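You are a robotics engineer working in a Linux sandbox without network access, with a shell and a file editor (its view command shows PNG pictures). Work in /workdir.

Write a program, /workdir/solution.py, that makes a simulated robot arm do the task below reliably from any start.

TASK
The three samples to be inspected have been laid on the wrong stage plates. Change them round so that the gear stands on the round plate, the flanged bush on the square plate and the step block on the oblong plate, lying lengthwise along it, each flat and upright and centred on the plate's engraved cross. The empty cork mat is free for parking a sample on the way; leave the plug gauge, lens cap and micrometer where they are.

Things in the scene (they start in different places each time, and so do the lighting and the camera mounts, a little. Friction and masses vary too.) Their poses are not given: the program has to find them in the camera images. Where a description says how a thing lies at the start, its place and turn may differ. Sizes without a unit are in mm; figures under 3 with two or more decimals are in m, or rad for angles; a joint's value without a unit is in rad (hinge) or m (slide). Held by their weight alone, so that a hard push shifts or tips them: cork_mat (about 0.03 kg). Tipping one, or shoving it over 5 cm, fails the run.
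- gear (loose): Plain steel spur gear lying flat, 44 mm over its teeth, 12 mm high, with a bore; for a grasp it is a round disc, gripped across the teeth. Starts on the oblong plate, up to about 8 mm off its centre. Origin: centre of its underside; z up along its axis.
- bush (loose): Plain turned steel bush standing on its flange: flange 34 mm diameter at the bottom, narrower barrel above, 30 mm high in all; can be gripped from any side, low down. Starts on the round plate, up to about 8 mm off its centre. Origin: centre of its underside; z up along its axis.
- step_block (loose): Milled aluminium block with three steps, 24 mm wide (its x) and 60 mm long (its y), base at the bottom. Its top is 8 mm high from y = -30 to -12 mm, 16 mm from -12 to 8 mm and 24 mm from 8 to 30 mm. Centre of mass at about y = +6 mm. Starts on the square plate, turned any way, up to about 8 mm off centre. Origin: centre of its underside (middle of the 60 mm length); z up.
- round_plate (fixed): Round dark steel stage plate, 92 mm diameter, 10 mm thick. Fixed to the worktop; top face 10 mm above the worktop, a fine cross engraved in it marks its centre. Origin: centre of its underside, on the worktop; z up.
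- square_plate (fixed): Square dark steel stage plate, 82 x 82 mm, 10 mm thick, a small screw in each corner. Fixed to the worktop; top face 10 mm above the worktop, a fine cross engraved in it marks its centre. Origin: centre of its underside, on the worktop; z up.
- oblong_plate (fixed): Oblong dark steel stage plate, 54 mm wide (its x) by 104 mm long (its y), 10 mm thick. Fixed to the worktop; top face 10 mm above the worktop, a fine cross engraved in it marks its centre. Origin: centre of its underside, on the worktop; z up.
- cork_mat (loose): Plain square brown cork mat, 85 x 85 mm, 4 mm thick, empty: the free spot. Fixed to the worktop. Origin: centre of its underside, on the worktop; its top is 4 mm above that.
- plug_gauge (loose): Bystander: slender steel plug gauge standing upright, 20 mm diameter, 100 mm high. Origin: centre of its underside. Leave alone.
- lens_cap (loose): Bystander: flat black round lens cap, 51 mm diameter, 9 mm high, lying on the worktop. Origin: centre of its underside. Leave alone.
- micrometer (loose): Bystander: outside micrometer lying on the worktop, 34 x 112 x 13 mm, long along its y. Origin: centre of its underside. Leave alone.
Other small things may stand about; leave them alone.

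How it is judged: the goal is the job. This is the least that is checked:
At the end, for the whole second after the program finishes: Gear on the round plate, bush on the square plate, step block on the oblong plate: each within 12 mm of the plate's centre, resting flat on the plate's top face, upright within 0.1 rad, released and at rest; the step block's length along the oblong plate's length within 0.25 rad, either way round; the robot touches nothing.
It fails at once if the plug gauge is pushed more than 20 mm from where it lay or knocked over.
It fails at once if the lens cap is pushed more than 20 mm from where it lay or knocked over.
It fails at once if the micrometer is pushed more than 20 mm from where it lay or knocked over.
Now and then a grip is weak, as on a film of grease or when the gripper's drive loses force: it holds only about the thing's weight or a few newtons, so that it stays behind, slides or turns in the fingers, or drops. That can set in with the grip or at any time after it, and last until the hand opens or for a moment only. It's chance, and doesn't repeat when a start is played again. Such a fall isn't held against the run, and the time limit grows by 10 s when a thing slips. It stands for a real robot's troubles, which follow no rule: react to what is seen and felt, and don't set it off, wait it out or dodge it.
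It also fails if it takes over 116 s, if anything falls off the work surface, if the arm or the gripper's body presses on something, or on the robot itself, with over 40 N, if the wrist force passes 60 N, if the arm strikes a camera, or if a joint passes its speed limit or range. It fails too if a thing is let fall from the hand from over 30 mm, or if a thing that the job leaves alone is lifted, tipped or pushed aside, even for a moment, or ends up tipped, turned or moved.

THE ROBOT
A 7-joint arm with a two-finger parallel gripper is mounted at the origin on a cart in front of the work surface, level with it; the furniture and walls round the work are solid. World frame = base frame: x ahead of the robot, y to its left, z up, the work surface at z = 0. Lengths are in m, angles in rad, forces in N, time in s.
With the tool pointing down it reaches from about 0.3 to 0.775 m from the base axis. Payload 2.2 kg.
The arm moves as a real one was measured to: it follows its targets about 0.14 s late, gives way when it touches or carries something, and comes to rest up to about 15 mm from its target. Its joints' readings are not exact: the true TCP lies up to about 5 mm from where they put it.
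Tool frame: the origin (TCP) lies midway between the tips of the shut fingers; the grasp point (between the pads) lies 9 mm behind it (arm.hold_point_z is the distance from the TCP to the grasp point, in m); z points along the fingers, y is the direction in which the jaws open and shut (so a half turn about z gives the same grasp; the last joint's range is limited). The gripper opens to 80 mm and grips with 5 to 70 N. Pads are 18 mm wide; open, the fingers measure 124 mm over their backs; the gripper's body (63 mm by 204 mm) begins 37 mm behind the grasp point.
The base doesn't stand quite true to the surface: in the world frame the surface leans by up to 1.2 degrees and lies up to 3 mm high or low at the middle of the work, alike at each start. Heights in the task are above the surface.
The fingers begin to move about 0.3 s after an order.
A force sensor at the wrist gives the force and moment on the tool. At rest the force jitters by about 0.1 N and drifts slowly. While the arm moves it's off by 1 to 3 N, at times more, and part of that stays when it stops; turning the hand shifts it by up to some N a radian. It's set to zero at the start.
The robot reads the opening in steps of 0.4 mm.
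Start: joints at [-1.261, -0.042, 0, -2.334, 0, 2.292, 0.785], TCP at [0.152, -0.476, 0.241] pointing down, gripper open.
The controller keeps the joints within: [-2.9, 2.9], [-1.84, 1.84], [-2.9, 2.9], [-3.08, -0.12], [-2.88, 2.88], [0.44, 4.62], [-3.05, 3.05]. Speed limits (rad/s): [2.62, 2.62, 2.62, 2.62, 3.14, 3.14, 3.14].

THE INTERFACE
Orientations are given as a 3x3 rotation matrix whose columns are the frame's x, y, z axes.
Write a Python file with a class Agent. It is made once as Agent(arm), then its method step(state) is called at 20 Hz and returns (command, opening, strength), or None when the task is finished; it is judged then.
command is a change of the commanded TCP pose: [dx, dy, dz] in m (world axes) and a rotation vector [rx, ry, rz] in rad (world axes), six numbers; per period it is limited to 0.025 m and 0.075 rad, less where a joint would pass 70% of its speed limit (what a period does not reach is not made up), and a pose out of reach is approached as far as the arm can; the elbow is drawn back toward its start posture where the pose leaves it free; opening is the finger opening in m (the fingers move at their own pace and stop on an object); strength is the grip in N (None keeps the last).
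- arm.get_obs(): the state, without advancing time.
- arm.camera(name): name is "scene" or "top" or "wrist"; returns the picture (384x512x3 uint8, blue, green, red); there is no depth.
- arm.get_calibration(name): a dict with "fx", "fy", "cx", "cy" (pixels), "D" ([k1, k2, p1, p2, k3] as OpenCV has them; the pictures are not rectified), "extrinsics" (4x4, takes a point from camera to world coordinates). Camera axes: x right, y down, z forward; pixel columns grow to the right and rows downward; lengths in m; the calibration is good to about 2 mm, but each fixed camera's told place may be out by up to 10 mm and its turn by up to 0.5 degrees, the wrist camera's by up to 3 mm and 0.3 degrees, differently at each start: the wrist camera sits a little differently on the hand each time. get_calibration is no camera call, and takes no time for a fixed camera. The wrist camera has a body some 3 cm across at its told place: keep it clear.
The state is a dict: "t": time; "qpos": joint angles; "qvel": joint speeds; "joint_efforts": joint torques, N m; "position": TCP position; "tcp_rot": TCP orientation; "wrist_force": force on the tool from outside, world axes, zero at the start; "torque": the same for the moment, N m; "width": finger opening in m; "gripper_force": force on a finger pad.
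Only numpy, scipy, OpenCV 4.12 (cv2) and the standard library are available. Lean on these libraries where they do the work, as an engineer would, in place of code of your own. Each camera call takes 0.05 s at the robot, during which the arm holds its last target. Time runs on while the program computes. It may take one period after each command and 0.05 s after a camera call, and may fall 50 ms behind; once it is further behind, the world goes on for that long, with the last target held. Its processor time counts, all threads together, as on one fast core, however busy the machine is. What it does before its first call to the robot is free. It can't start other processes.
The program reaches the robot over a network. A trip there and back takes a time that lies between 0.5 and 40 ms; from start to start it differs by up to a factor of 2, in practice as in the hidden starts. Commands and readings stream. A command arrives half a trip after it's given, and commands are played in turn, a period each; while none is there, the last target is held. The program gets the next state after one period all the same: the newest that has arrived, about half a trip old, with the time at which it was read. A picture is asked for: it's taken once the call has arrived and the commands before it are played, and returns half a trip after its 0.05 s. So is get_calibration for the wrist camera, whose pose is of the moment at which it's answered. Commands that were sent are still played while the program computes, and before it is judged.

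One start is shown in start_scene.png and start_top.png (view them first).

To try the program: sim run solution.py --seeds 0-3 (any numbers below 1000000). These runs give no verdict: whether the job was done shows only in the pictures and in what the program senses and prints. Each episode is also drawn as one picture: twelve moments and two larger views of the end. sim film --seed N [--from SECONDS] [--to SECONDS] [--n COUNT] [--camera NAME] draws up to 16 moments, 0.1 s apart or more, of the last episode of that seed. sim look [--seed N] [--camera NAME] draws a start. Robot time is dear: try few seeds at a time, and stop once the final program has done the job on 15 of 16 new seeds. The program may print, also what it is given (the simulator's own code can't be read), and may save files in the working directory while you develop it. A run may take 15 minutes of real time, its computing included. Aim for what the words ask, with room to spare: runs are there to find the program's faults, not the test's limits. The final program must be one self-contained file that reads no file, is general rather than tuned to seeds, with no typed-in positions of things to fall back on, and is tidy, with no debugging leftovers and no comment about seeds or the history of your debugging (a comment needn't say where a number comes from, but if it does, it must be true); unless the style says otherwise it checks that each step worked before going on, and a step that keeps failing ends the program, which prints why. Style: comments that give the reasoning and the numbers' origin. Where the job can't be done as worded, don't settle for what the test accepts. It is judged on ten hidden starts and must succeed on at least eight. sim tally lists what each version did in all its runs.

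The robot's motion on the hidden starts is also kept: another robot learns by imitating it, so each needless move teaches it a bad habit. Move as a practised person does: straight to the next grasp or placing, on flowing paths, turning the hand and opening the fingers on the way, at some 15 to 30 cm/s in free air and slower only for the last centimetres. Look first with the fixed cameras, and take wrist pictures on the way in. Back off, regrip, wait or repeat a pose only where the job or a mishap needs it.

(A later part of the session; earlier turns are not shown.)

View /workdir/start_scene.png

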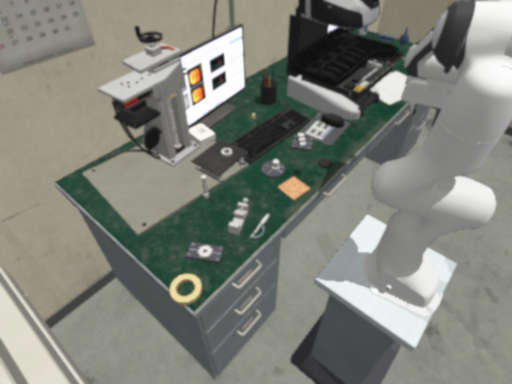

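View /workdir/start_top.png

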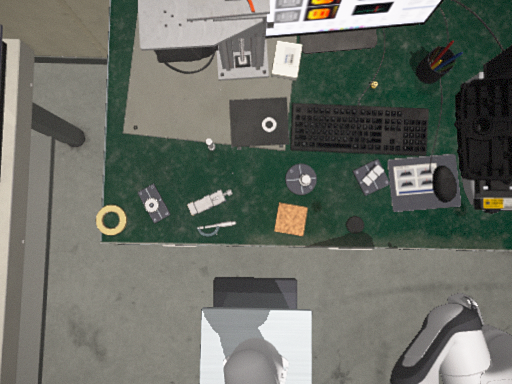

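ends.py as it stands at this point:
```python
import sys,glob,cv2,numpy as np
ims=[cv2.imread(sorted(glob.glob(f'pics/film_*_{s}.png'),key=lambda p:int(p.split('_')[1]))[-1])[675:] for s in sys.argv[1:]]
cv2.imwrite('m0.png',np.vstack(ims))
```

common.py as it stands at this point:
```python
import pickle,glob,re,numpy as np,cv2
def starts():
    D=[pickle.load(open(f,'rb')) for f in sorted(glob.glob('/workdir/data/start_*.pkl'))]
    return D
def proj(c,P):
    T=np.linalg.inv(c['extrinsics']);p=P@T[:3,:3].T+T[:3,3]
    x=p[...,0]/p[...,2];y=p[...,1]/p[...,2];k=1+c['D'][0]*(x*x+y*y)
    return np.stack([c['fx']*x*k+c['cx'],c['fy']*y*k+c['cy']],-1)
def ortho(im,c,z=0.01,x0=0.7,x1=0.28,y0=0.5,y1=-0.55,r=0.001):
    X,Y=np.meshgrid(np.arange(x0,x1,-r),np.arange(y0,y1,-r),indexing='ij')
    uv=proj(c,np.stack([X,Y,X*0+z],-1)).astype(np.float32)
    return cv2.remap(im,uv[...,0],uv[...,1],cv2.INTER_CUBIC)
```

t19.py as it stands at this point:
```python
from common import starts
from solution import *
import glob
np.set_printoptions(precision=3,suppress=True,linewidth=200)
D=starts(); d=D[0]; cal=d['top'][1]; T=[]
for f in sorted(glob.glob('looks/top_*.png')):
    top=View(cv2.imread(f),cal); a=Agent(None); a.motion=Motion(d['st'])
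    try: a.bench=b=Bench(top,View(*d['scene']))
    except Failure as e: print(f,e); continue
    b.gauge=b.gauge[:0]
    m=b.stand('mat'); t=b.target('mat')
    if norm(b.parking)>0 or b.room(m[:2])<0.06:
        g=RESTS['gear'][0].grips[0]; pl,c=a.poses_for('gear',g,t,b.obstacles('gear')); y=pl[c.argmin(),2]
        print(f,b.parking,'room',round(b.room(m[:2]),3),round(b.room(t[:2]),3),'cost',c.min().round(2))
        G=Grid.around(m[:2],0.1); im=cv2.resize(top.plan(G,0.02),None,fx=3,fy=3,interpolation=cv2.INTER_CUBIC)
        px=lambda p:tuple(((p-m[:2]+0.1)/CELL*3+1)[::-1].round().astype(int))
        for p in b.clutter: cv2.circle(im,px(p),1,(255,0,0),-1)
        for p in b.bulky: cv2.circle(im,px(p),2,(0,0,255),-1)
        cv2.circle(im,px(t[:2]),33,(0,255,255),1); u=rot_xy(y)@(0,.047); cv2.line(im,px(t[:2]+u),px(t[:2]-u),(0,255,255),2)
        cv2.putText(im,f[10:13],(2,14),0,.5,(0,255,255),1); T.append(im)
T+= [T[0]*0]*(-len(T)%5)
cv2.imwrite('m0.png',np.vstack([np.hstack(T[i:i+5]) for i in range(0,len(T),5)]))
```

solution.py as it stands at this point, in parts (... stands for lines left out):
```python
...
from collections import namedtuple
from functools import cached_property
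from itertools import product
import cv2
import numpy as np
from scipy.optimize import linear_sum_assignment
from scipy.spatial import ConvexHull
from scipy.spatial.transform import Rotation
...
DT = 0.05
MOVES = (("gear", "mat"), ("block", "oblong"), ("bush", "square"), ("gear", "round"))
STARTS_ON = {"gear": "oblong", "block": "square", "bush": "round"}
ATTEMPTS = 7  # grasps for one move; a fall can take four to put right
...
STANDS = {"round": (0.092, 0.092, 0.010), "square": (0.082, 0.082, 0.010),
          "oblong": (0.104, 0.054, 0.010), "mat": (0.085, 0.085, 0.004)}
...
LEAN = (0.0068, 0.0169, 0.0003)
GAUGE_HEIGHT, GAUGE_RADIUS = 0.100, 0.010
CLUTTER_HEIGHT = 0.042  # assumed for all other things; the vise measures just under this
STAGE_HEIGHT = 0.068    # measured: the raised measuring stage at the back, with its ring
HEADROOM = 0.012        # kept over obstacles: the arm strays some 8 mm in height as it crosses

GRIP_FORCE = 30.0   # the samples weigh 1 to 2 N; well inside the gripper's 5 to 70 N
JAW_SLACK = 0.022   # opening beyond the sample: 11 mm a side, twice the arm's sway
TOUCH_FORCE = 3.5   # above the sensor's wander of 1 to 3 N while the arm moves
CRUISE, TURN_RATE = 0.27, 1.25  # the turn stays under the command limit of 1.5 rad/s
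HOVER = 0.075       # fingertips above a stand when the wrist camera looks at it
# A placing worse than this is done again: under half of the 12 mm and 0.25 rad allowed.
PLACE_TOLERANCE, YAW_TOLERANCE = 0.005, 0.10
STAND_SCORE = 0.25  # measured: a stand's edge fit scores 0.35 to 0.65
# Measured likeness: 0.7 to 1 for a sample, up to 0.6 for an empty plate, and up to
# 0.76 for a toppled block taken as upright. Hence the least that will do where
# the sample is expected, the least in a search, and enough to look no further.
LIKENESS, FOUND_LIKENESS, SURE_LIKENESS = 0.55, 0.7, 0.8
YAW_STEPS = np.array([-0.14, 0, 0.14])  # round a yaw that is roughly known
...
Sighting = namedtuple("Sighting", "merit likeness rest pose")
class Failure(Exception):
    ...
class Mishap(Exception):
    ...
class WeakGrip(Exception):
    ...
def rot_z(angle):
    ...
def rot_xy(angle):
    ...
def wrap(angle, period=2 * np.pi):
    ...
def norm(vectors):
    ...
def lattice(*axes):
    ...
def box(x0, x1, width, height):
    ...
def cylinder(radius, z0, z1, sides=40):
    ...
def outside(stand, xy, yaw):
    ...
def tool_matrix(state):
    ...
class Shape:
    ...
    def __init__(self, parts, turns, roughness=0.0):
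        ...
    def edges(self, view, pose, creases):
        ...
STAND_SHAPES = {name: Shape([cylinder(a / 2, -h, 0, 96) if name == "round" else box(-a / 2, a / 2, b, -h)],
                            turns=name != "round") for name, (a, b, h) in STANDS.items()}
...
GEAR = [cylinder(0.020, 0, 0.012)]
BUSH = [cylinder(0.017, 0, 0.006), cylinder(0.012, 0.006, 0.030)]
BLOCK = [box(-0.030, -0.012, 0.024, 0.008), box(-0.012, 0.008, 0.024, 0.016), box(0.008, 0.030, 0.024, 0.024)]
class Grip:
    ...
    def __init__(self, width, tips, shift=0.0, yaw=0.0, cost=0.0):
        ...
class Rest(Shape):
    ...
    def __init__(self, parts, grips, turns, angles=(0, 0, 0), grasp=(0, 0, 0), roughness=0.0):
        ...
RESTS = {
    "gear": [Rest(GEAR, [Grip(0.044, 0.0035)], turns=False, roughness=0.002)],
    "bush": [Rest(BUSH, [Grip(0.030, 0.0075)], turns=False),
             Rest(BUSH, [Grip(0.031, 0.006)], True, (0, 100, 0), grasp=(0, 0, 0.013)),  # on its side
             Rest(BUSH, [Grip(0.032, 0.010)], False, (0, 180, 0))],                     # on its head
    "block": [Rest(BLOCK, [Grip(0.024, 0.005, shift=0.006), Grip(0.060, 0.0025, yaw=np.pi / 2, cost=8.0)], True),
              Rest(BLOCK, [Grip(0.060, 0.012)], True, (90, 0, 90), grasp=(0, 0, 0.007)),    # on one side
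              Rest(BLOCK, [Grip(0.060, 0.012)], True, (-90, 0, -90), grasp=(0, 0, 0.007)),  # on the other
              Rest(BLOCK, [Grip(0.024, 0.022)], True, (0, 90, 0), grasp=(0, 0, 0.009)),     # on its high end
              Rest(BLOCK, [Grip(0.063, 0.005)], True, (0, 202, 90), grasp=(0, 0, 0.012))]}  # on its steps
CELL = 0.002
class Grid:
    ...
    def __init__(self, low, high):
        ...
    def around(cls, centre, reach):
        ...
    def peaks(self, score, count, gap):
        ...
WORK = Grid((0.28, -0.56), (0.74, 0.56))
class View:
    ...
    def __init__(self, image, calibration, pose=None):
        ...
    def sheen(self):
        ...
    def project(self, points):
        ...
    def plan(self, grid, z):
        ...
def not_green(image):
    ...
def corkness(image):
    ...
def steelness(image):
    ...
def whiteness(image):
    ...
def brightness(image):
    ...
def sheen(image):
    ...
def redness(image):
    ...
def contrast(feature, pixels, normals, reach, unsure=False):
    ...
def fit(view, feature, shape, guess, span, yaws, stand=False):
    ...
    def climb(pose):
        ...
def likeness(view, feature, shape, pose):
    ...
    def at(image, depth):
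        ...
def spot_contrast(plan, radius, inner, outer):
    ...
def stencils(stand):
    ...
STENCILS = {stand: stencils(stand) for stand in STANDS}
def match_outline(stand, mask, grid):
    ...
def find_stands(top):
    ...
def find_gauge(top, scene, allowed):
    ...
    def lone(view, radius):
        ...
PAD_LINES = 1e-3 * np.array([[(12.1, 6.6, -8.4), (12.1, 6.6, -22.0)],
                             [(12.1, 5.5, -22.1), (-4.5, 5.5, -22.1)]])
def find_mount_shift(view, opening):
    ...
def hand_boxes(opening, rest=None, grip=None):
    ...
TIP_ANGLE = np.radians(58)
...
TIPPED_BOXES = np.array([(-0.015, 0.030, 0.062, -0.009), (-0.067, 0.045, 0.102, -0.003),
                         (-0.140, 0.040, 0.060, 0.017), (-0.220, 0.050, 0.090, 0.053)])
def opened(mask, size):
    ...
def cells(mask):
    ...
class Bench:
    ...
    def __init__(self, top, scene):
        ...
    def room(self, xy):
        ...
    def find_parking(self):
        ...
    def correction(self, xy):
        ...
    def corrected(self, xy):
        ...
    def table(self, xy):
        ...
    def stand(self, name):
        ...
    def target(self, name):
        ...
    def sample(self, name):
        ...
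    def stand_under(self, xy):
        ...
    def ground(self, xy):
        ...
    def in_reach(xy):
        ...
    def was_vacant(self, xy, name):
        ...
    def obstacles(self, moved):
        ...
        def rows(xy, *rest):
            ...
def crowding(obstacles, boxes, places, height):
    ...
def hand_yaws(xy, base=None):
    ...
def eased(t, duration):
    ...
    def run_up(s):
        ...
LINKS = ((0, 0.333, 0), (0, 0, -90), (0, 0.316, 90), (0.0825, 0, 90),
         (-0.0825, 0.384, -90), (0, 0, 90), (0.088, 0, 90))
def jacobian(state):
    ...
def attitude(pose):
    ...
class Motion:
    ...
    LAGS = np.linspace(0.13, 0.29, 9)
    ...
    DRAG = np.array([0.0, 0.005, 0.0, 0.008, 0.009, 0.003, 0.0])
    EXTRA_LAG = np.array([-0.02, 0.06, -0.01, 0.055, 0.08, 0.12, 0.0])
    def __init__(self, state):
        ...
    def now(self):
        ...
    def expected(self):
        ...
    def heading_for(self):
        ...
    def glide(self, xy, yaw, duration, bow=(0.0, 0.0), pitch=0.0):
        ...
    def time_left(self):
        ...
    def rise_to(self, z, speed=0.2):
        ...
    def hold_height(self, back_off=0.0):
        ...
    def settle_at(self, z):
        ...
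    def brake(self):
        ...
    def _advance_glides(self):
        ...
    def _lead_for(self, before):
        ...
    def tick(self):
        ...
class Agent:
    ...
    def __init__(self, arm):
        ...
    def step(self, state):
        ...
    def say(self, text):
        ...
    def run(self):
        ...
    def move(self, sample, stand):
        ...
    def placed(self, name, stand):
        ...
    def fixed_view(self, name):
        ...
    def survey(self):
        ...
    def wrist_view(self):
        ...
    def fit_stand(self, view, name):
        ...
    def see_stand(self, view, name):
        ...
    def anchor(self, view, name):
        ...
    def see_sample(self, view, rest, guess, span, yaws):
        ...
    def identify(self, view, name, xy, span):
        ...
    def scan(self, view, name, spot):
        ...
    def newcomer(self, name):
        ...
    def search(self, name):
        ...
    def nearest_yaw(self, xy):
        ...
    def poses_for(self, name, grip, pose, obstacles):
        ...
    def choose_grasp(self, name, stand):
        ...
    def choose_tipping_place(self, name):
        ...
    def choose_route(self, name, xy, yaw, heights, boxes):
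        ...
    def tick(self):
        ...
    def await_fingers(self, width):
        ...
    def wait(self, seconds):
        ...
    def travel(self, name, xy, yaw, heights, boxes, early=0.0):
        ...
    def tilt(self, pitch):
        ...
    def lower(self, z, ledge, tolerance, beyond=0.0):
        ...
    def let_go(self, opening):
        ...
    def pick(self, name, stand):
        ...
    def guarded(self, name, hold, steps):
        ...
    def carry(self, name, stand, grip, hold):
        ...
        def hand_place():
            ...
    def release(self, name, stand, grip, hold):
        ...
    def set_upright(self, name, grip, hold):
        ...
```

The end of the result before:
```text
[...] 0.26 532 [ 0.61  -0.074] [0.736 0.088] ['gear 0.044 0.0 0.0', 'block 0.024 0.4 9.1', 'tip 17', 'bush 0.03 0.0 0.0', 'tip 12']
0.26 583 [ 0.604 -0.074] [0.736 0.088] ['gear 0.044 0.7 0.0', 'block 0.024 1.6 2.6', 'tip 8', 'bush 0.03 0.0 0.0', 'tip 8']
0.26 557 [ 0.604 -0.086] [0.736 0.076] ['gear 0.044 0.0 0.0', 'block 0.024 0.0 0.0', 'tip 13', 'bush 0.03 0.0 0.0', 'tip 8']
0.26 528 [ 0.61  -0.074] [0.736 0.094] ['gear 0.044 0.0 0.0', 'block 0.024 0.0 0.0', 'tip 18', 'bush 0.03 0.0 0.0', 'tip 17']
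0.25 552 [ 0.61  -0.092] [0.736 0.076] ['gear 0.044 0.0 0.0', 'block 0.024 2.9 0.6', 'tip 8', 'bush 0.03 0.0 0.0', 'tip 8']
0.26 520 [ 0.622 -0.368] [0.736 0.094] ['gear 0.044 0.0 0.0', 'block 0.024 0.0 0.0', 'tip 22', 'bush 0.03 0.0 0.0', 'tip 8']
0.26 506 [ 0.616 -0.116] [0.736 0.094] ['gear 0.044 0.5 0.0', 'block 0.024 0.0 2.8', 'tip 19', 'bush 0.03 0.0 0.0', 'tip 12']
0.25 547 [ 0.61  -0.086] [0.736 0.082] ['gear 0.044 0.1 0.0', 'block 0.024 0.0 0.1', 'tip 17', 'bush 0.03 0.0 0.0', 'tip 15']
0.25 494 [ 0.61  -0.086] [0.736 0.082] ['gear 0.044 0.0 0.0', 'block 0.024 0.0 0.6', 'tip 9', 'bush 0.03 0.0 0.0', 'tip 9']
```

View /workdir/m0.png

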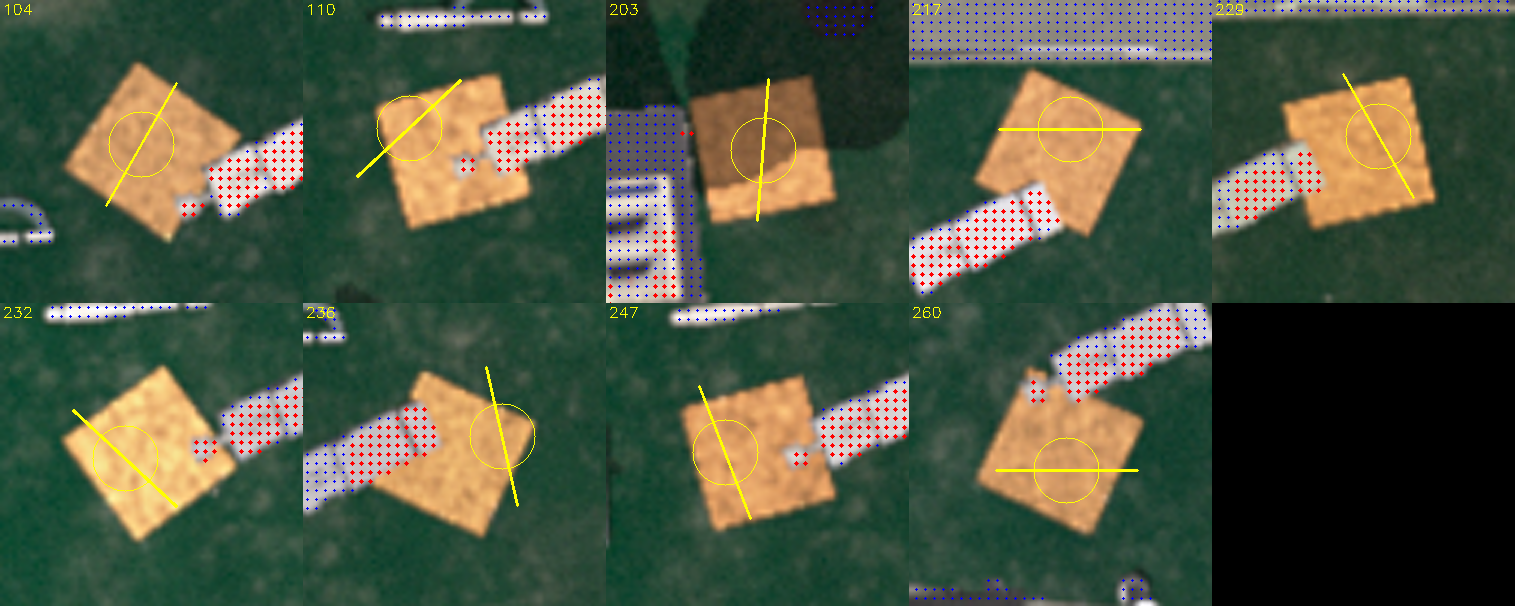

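```bash
cd /workdir && cat solution.py dbg_tail.py > dbg.py && sim run dbg.py --seeds 110; sim run dbg.py --seeds 236; python3 ends.py 110 236
```

```text
seed 110: ran (42.37 s, 0.27 s of it while the program computed)
  peaks (forces smoothed over 0.04 s; joint_speed as a share of its limit): {'wrist_N': 8.28, 'joint_speed': 0.42}
  printed:
      0.0 s     route [ 0.529 -0.334] yaw -0.90 h 0.085 bow [-0.  0.]
            fit oblong 0.56 d=[20.2 -3.   0.  25. ] z 8.2
            see 0.97 d=[-2.2  1.2  0. ]
      3.6 s     lowered touch=False dz=7.4 err=[ -1.4  -1.6   4.1  -3.5 -10.3]
      4.3 s     hold [-0.6  0.  -4.4] w=42.9
      4.3 s     route [0.465 0.043] yaw 0.75 h 0.062 bow [-0. -0.]
            fit mat 0.53 d=[  2.1   6.    0.6 -23.7] z 9.3
      8.3 s     lowered touch=True dz=-0.9 err=[ 0.7 -0.3  2.5  1.8 -1.8]
            fit mat 0.46 d=[-0.4  0.9  1.2  5. ] z 10.5
            see 1.00 d=[1.6 0.4 0. ]
      9.4 s  gear is 18 mm inside the edge of the mat
      9.4 s     route [0.537 0.303] yaw -0.06 h 0.085 bow [-0.  0.]
            fit square 0.55 d=[ -2.   -1.1  -0.6 -23.8] z 18.9
            see 1.00 d=[0.4 1.2 0. ]
     12.1 s     lowered touch=False dz=9.7 err=[ 1.8 -0.1  1.5 -4.2  1. ]
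     12.8 s     hold [ 4.6  0.  -4.9] w=23.6
     12.8 s     route [ 0.54  -0.343] yaw 0.55 h 0.063 bow [0. 0.]
     13.1 s     lowered touch=False dz=1.0 err=[ 0.3  0.3 -2.1 -1.   0.8]
     13.6 s  block: the grip went weak on lifting, so it was put back
     13.6 s     route [0.535 0.303] yaw -0.06 h 0.085 bow [0. 0.]
            fit square 0.57 d=[0.2 0.4 0.  0. ] z 18.9
            see 0.98 d=[0.4 1.4 0. ]
     15.9 s     lowered touch=False dz=8.4 err=[-0.6 -0.2  2.  -1.4  2.8]
     16.6 s     hold [ 4.7  0.  -4.6] w=23.6
     16.6 s     route [ 0.54  -0.343] yaw 0.55 h 0.063 bow [0. 0.]
            fit oblong 0.47 d=[ 0.6  0.8  0.  -5. ] z 8.2
     21.1 s     lowered touch=True dz=1.7 err=[ 0.8 -0.1 -2.3 -2.4 -1. ]
            fit oblong 0.58 d=[-0.5 -0.3 -0.6  0. ] z 7.6
            see 0.97 d=[-0.4  0.4  0. ]
     22.2 s  block is 1.3 mm from the centre of the oblong plate, 0.002 rad askew
     22.2 s     route [ 0.452 -0.136] yaw 0.60 h 0.085 bow [-0. -0.]
            fit round 0.61 d=[-1.1 -1.1 -1.2  0. ] z 10.0
            see 0.97 d=[-1.6 -1.   0. ]
     24.5 s     lowered touch=False dz=7.3 err=[ 0.4 -0.5 -1.2  1.6  4.6]
     25.2 s     hold [ 0.1  0.  -8.7] w=30.7
     25.2 s     route [0.53  0.308] yaw 0.60 h 0.066 bow [-0.  0.]
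     25.4 s     lowered touch=False dz=0.8 err=[ 1.5 -0.3  0.5 -0.1 -2.3]
     25.9 s  bush: the grip went weak on lifting, so it was put back
     25.9 s     route [ 0.449 -0.138] yaw 0.60 h 0.085 bow [-0. -0.]
            fit round 0.61 d=[0.2 0.3 0.6 0. ] z 10.6
            see 0.98 d=[ 1.4 -0.8  0. ]
     27.9 s     lowered touch=False dz=6.3 err=[ 0.5  0.8 -0.6  4.   4.2]
     28.6 s     hold [-1.   0.  -9.4] w=29.9
     28.6 s     route [0.531 0.308] yaw 0.60 h 0.082 bow [-0.  0.]
            fit square 0.48 d=[ 0.2 -0.7  0.6 -5. ] z 19.5
     32.5 s     lowered touch=True dz=-0.6 err=[ 0.6 -1.3  5.3  0.1 -8.2]
            fit square 0.58 d=[-0.7  0.5 -1.2  5. ] z 18.3
            see 0.97 d=[ 0.  -0.6  0. ]
     33.6 s  bush is 2.0 mm from the centre of the square plate
     33.6 s     route [0.471 0.05 ] yaw 0.90 h 0.085 bow [ 0. -0.]
            fit mat 0.48 d=[-0.1  1.5  0.6 -5. ] z 9.9
            see 1.00 d=[0.  1.8 0. ]
     36.1 s     lowered touch=False dz=6.7 err=[ 0.3  0.5 -0.2  4.1  3. ]
     36.8 s     hold [-0.5  0.  -4.7] w=42.9
     36.8 s     route [ 0.463 -0.138] yaw 0.90 h 0.062 bow [ 0. -0.]
            fit round 0.46 d=[-0.6  0.2  0.   0. ] z 10.6
     39.5 s     lowered touch=True dz=1.6 err=[ 0.9 -0.  -0.1 -0.9  0.5]
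            fit round 0.60 d=[-0.2 -0.4  0.6  0. ] z 11.2
            see 1.00 d=[-2.  -0.8  0. ]
     40.5 s  gear is 1.1 mm from the centre of the round plate
     41.0 s  done: all three samples checked on their plates
    /workdir/data/run_6598405615725.pkl
seed 110 drawn, picture: /workdir/pics/film_68_110.png
1 run
seed 236: ran (33.27 s, 0.26 s of it while the program computed)
  peaks (forces smoothed over 0.04 s; joint_speed as a share of its limit): {'wrist_N': 8.43, 'joint_speed': 0.42}
  printed:
      0.0 s     route [ 0.494 -0.227] yaw -1.35 h 0.085 bow [-0.  0.]
            fit oblong 0.56 d=[-2.2  1.3  0.  43.8] z 9.7
            see 1.00 d=[-0.4 -0.8  0. ]
      3.7 s     lowered touch=False dz=6.9 err=[-0.4 -0.6  1.6 -2.8 -6.6]
      4.4 s     hold [-0.7  0.  -3.6] w=42.9
      4.4 s     route [0.446 0.242] yaw -1.35 h 0.062 bow [-0. -0.]
            fit mat 0.37 d=[  2.1   4.5   0.6 -48.7] z 11.6
      8.6 s     lowered touch=True dz=0.6 err=[ 1.1 -0.7  3.7 -5.4 -1.8]
            fit mat 0.34 d=[-0.4  1.  -0.6 -5. ] z 11.0
            see 0.94 d=[ 0.6 -1.2  0. ]
      9.7 s  gear is 19 mm inside the edge of the mat
      9.7 s     route [ 0.42 -0.12] yaw -1.20 h 0.085 bow [ 0. -0.]
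            fit square 0.55 d=[  0.6   2.5   0.  -48.8] z 11.2
            see 0.93 d=[-0.4  0.6  0. ]
     12.7 s     lowered touch=False dz=6.6 err=[ 2.5 -0.9  4.5  2.2 -2.8]
     13.5 s     hold [ 5.4  0.  -4.8] w=23.6
     13.5 s     route [ 0.481 -0.228] yaw -0.17 h 0.047 bow [0. 0.]
            fit oblong 0.39 d=[-0.5  0.5  0.6  0. ] z 10.3
     16.0 s     lowered touch=True dz=-0.7 err=[ 0.4  1.5  1.1 -0.1  5.3]
            fit oblong 0.59 d=[-0.1 -0.1 -0.6  0. ] z 9.7
            see 0.95 d=[0.2 0.6 0. ]
     17.1 s  block is 2.0 mm from the centre of the oblong plate, 0.003 rad askew
     17.1 s     route [ 0.548 -0.078] yaw 0.00 h 0.085 bow [-0.  0.]
            fit round 0.59 d=[-1.2 -1.9 -2.4  0. ] z 10.4
            see 0.94 d=[-0.2  0.4  0. ]
     19.3 s     lowered touch=False dz=7.0 err=[ 0.9  0.   1.7  4.1 -1.3]
     20.0 s     hold [ 0.1  0.  -7.5] w=31.1
     20.0 s     route [ 0.421 -0.116] yaw 0.00 h 0.050 bow [ 0. -0.]
            fit square 0.40 d=[-0.1 -0.8  0.6  5. ] z 11.8
     22.0 s     lowered touch=True dz=-2.6 err=[0.2 1.5 5.5 0.5 3.2]
            fit square 0.55 d=[-1.1 -0.2 -0.6  0. ] z 11.2
            see 0.93 d=[2.2 0.  0. ]
     23.1 s  bush is 4.7 mm from the centre of the square plate
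     23.1 s     route [0.45  0.247] yaw 1.20 h 0.085 bow [-0.  0.]
            fit mat 0.35 d=[ -1.1  -1.5  -1.2 -10. ] z 10.4
            see 1.00 d=[-0.2  2.   0. ]
     26.0 s     lowered touch=False dz=6.5 err=[ 1.4 -0.9 10.5  8.7 -1.2]
     26.8 s     hold [-0.4  0.  -4.2] w=42.9
     26.8 s     route [ 0.535 -0.084] yaw 0.90 h 0.079 bow [0. 0.]
            fit round 0.47 d=[1.1 0.8 1.2 0. ] z 11.6
     30.3 s     lowered touch=True dz=-1.3 err=[-0.1  0.3 -1.1 -1.8  1. ]
            fit round 0.58 d=[-0.8 -0.8 -0.6  0. ] z 11.0
            see 1.00 d=[0.  0.4 0. ]
     31.4 s  gear is 1.8 mm from the centre of the round plate
     31.9 s  done: all three samples checked on their plates
    /workdir/data/run_6642749798672.pkl
seed 236 drawn, picture: /workdir/pics/film_69_236.png
1 run
```

```bash
cd /workdir && cat > ed12.py <<'EOF'
exec(open('edlib.py').read())
rep('''# A placing worse than this is done again: under half of the 12 mm and 0.25 rad allowed.
PLACE_TOLERANCE, YAW_TOLERANCE = 0.005, 0.10''','''# A placing worse than this is done again: at most half of the 12 mm and 0.25 rad allowed.
PLACE_TOLERANCE, YAW_TOLERANCE = 0.006, 0.10''')
save()
EOF
python3 ed12.py; (cat solution.py dbg_tail.py drop_tail.py; echo "WHICH=('gear','block')") > drop.py; sim run drop.py --seeds 247 | grep -v "  fit \|  route\|  see \|lowered\|hold \["; sim run drop.py --seeds 229 | grep -v "  fit \|  route\|  see \|lowered\|hold \["; python3 ends.py 110 236 247 229; sim tally | tail -3
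```

View /workdir/m0.png

```text
seed 247: ran (44.16 s, 1.11 s of it while the program computed)
  peaks (forces smoothed over 0.04 s; joint_speed as a share of its limit): {'wrist_N': 14.81, 'joint_speed': 0.53}
  printed:
      5.2 s  TEST DROP at [ 0.445 -0.161  0.063]
      5.9 s  gear: it slipped out of the fingers
            ident gear 0 0.97 1.42 [466. -26.   4.   0.]
            ident gear 0 0.97 1.42 [466. -26.   4.   0.]
      7.3 s  gear found again, upright
     13.4 s  gear is 18 mm inside the edge of the mat
     17.2 s  TEST DROP at [ 0.47  -0.169  0.047]
     17.9 s  block: it slipped out of the fingers
            ident block 1 0.62 0.81 [ 407. -286.    8. 6180.]
            ident block 1 0.62 0.81 [ 407. -286.    8. 6180.]
            ident block 0 0.96 1.24 [ 362. -285.   -2. 1490.]
            ident block 0 0.94 1.22 [ 362. -285.   -2. 1490.]
     19.4 s  block found again, upright
     25.7 s  block is 0.9 mm from the centre of the oblong plate, 0.003 rad askew
     35.2 s  bush is 2.2 mm from the centre of the square plate
     42.3 s  gear is 1.4 mm from the centre of the round plate
     42.8 s  done: all three samples checked on their plates
    /workdir/data/run_6713098215409.pkl
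seed 247 drawn, picture: /workdir/pics/film_70_247.png
1 run
seed 229: ran (52.62 s, 0.67 s of it while the program computed)
  peaks (forces smoothed over 0.04 s; joint_speed as a share of its limit): {'wrist_N': 7.6, 'joint_speed': 0.49}
  printed:
      5.5 s  TEST DROP at [ 0.437 -0.028  0.065]
      6.2 s  gear: it slipped out of the fingers
            ident gear 0 0.83 1.09 [451. 170.   6.   0.]
            ident gear 0 0.83 1.08 [451. 170.   6.   0.]
            ident gear 0 1.00 1.56 [435.  96.   5.   0.]
            ident gear 0 1.00 1.56 [435.  96.   5.   0.]
      7.5 s  gear found again, upright
     15.3 s  gear is 31 mm inside the edge of the mat
     20.4 s  TEST DROP at [ 0.482 -0.189  0.045]
     21.0 s  block: it slipped out of the fingers
            ident block 0 0.96 1.27 [ 429. -126.   11. 1913.]
            ident block 0 0.96 1.27 [ 429. -126.   11. 1915.]
     22.5 s  block found again, upright
     22.5 s  block is 16.6 mm from the centre of the oblong plate, 0.283 rad askew
     28.5 s  block is 2.1 mm from the centre of the oblong plate, 0.005 rad askew
     32.2 s  bush: the grip went weak on lifting, so it was put back
     38.7 s  bush is 1.8 mm from the centre of the square plate
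     43.6 s  gear: the grip went weak on lifting, so it was put back
     50.8 s  gear is 0.8 mm from the centre of the round plate
     51.3 s  done: all three samples checked on their plates
    /workdir/data/run_6777860793821.pkl
seed 229 drawn, picture: /workdir/pics/film_71_229.png
1 run
version 14, dbg.py: 2 runs, on seeds 110,236; peak wrist force 8 N, highest fall 0 mm, largest shift of a thing to be left alone 4 mm
version 15, drop.py: 2 runs, on seeds 229,247; peak wrist force 15 N, highest fall 45 mm, largest shift of a thing to be left alone 4 mm
The program as it stands hasn't run.
```

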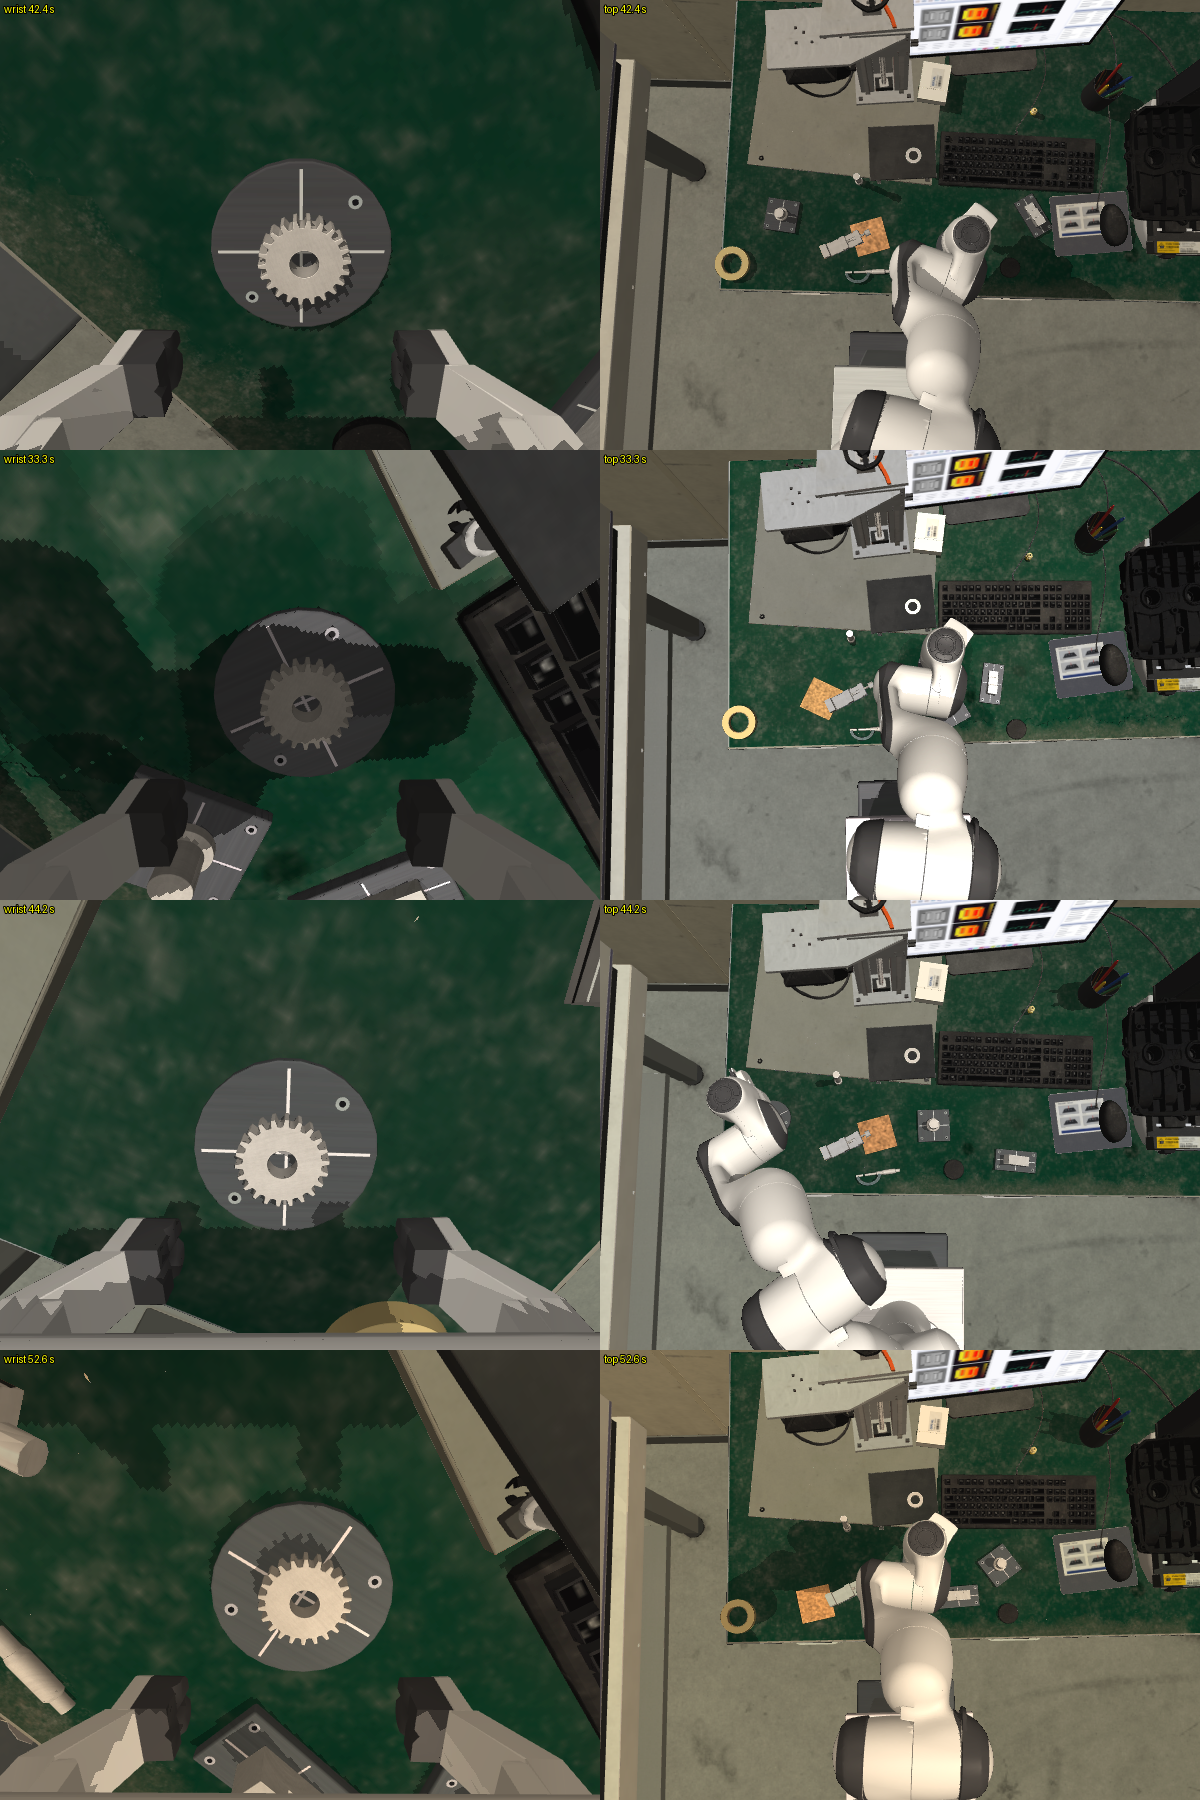

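```bash
cd /workdir && cat > t20.py <<'EOF'
from common import starts
from solution import *
import glob
D=starts(); d=D[0]; cal=d['top'][1]; T=[]
for f in sorted(glob.glob('looks/top_*.png')):
    top=View(cv2.imread(f),cal); S=find_stands(top)
    im=top.plan(Grid((0.27,-0.56),(0.70,0.52)),0.01)
    for n,p in S.items():
        c=((p[:2]-(0.27,-0.56))/CELL)[::-1].round().astype(int); cv2.putText(im,n[0],tuple(c+(14,-14)),0,.9,(0,0,255),2)
    im=cv2.resize(im,None,fx=.5,fy=.5,interpolation=cv2.INTER_AREA); cv2.putText(im,f[10:13],(2,14),0,.5,(0,255,255),1); T.append(im)
cv2.imwrite('m0.png',np.vstack([np.hstack(T[i:i+6]) for i in range(0,len(T),6)]))
EOF
python3 t20.py
```

View /workdir/m0.png

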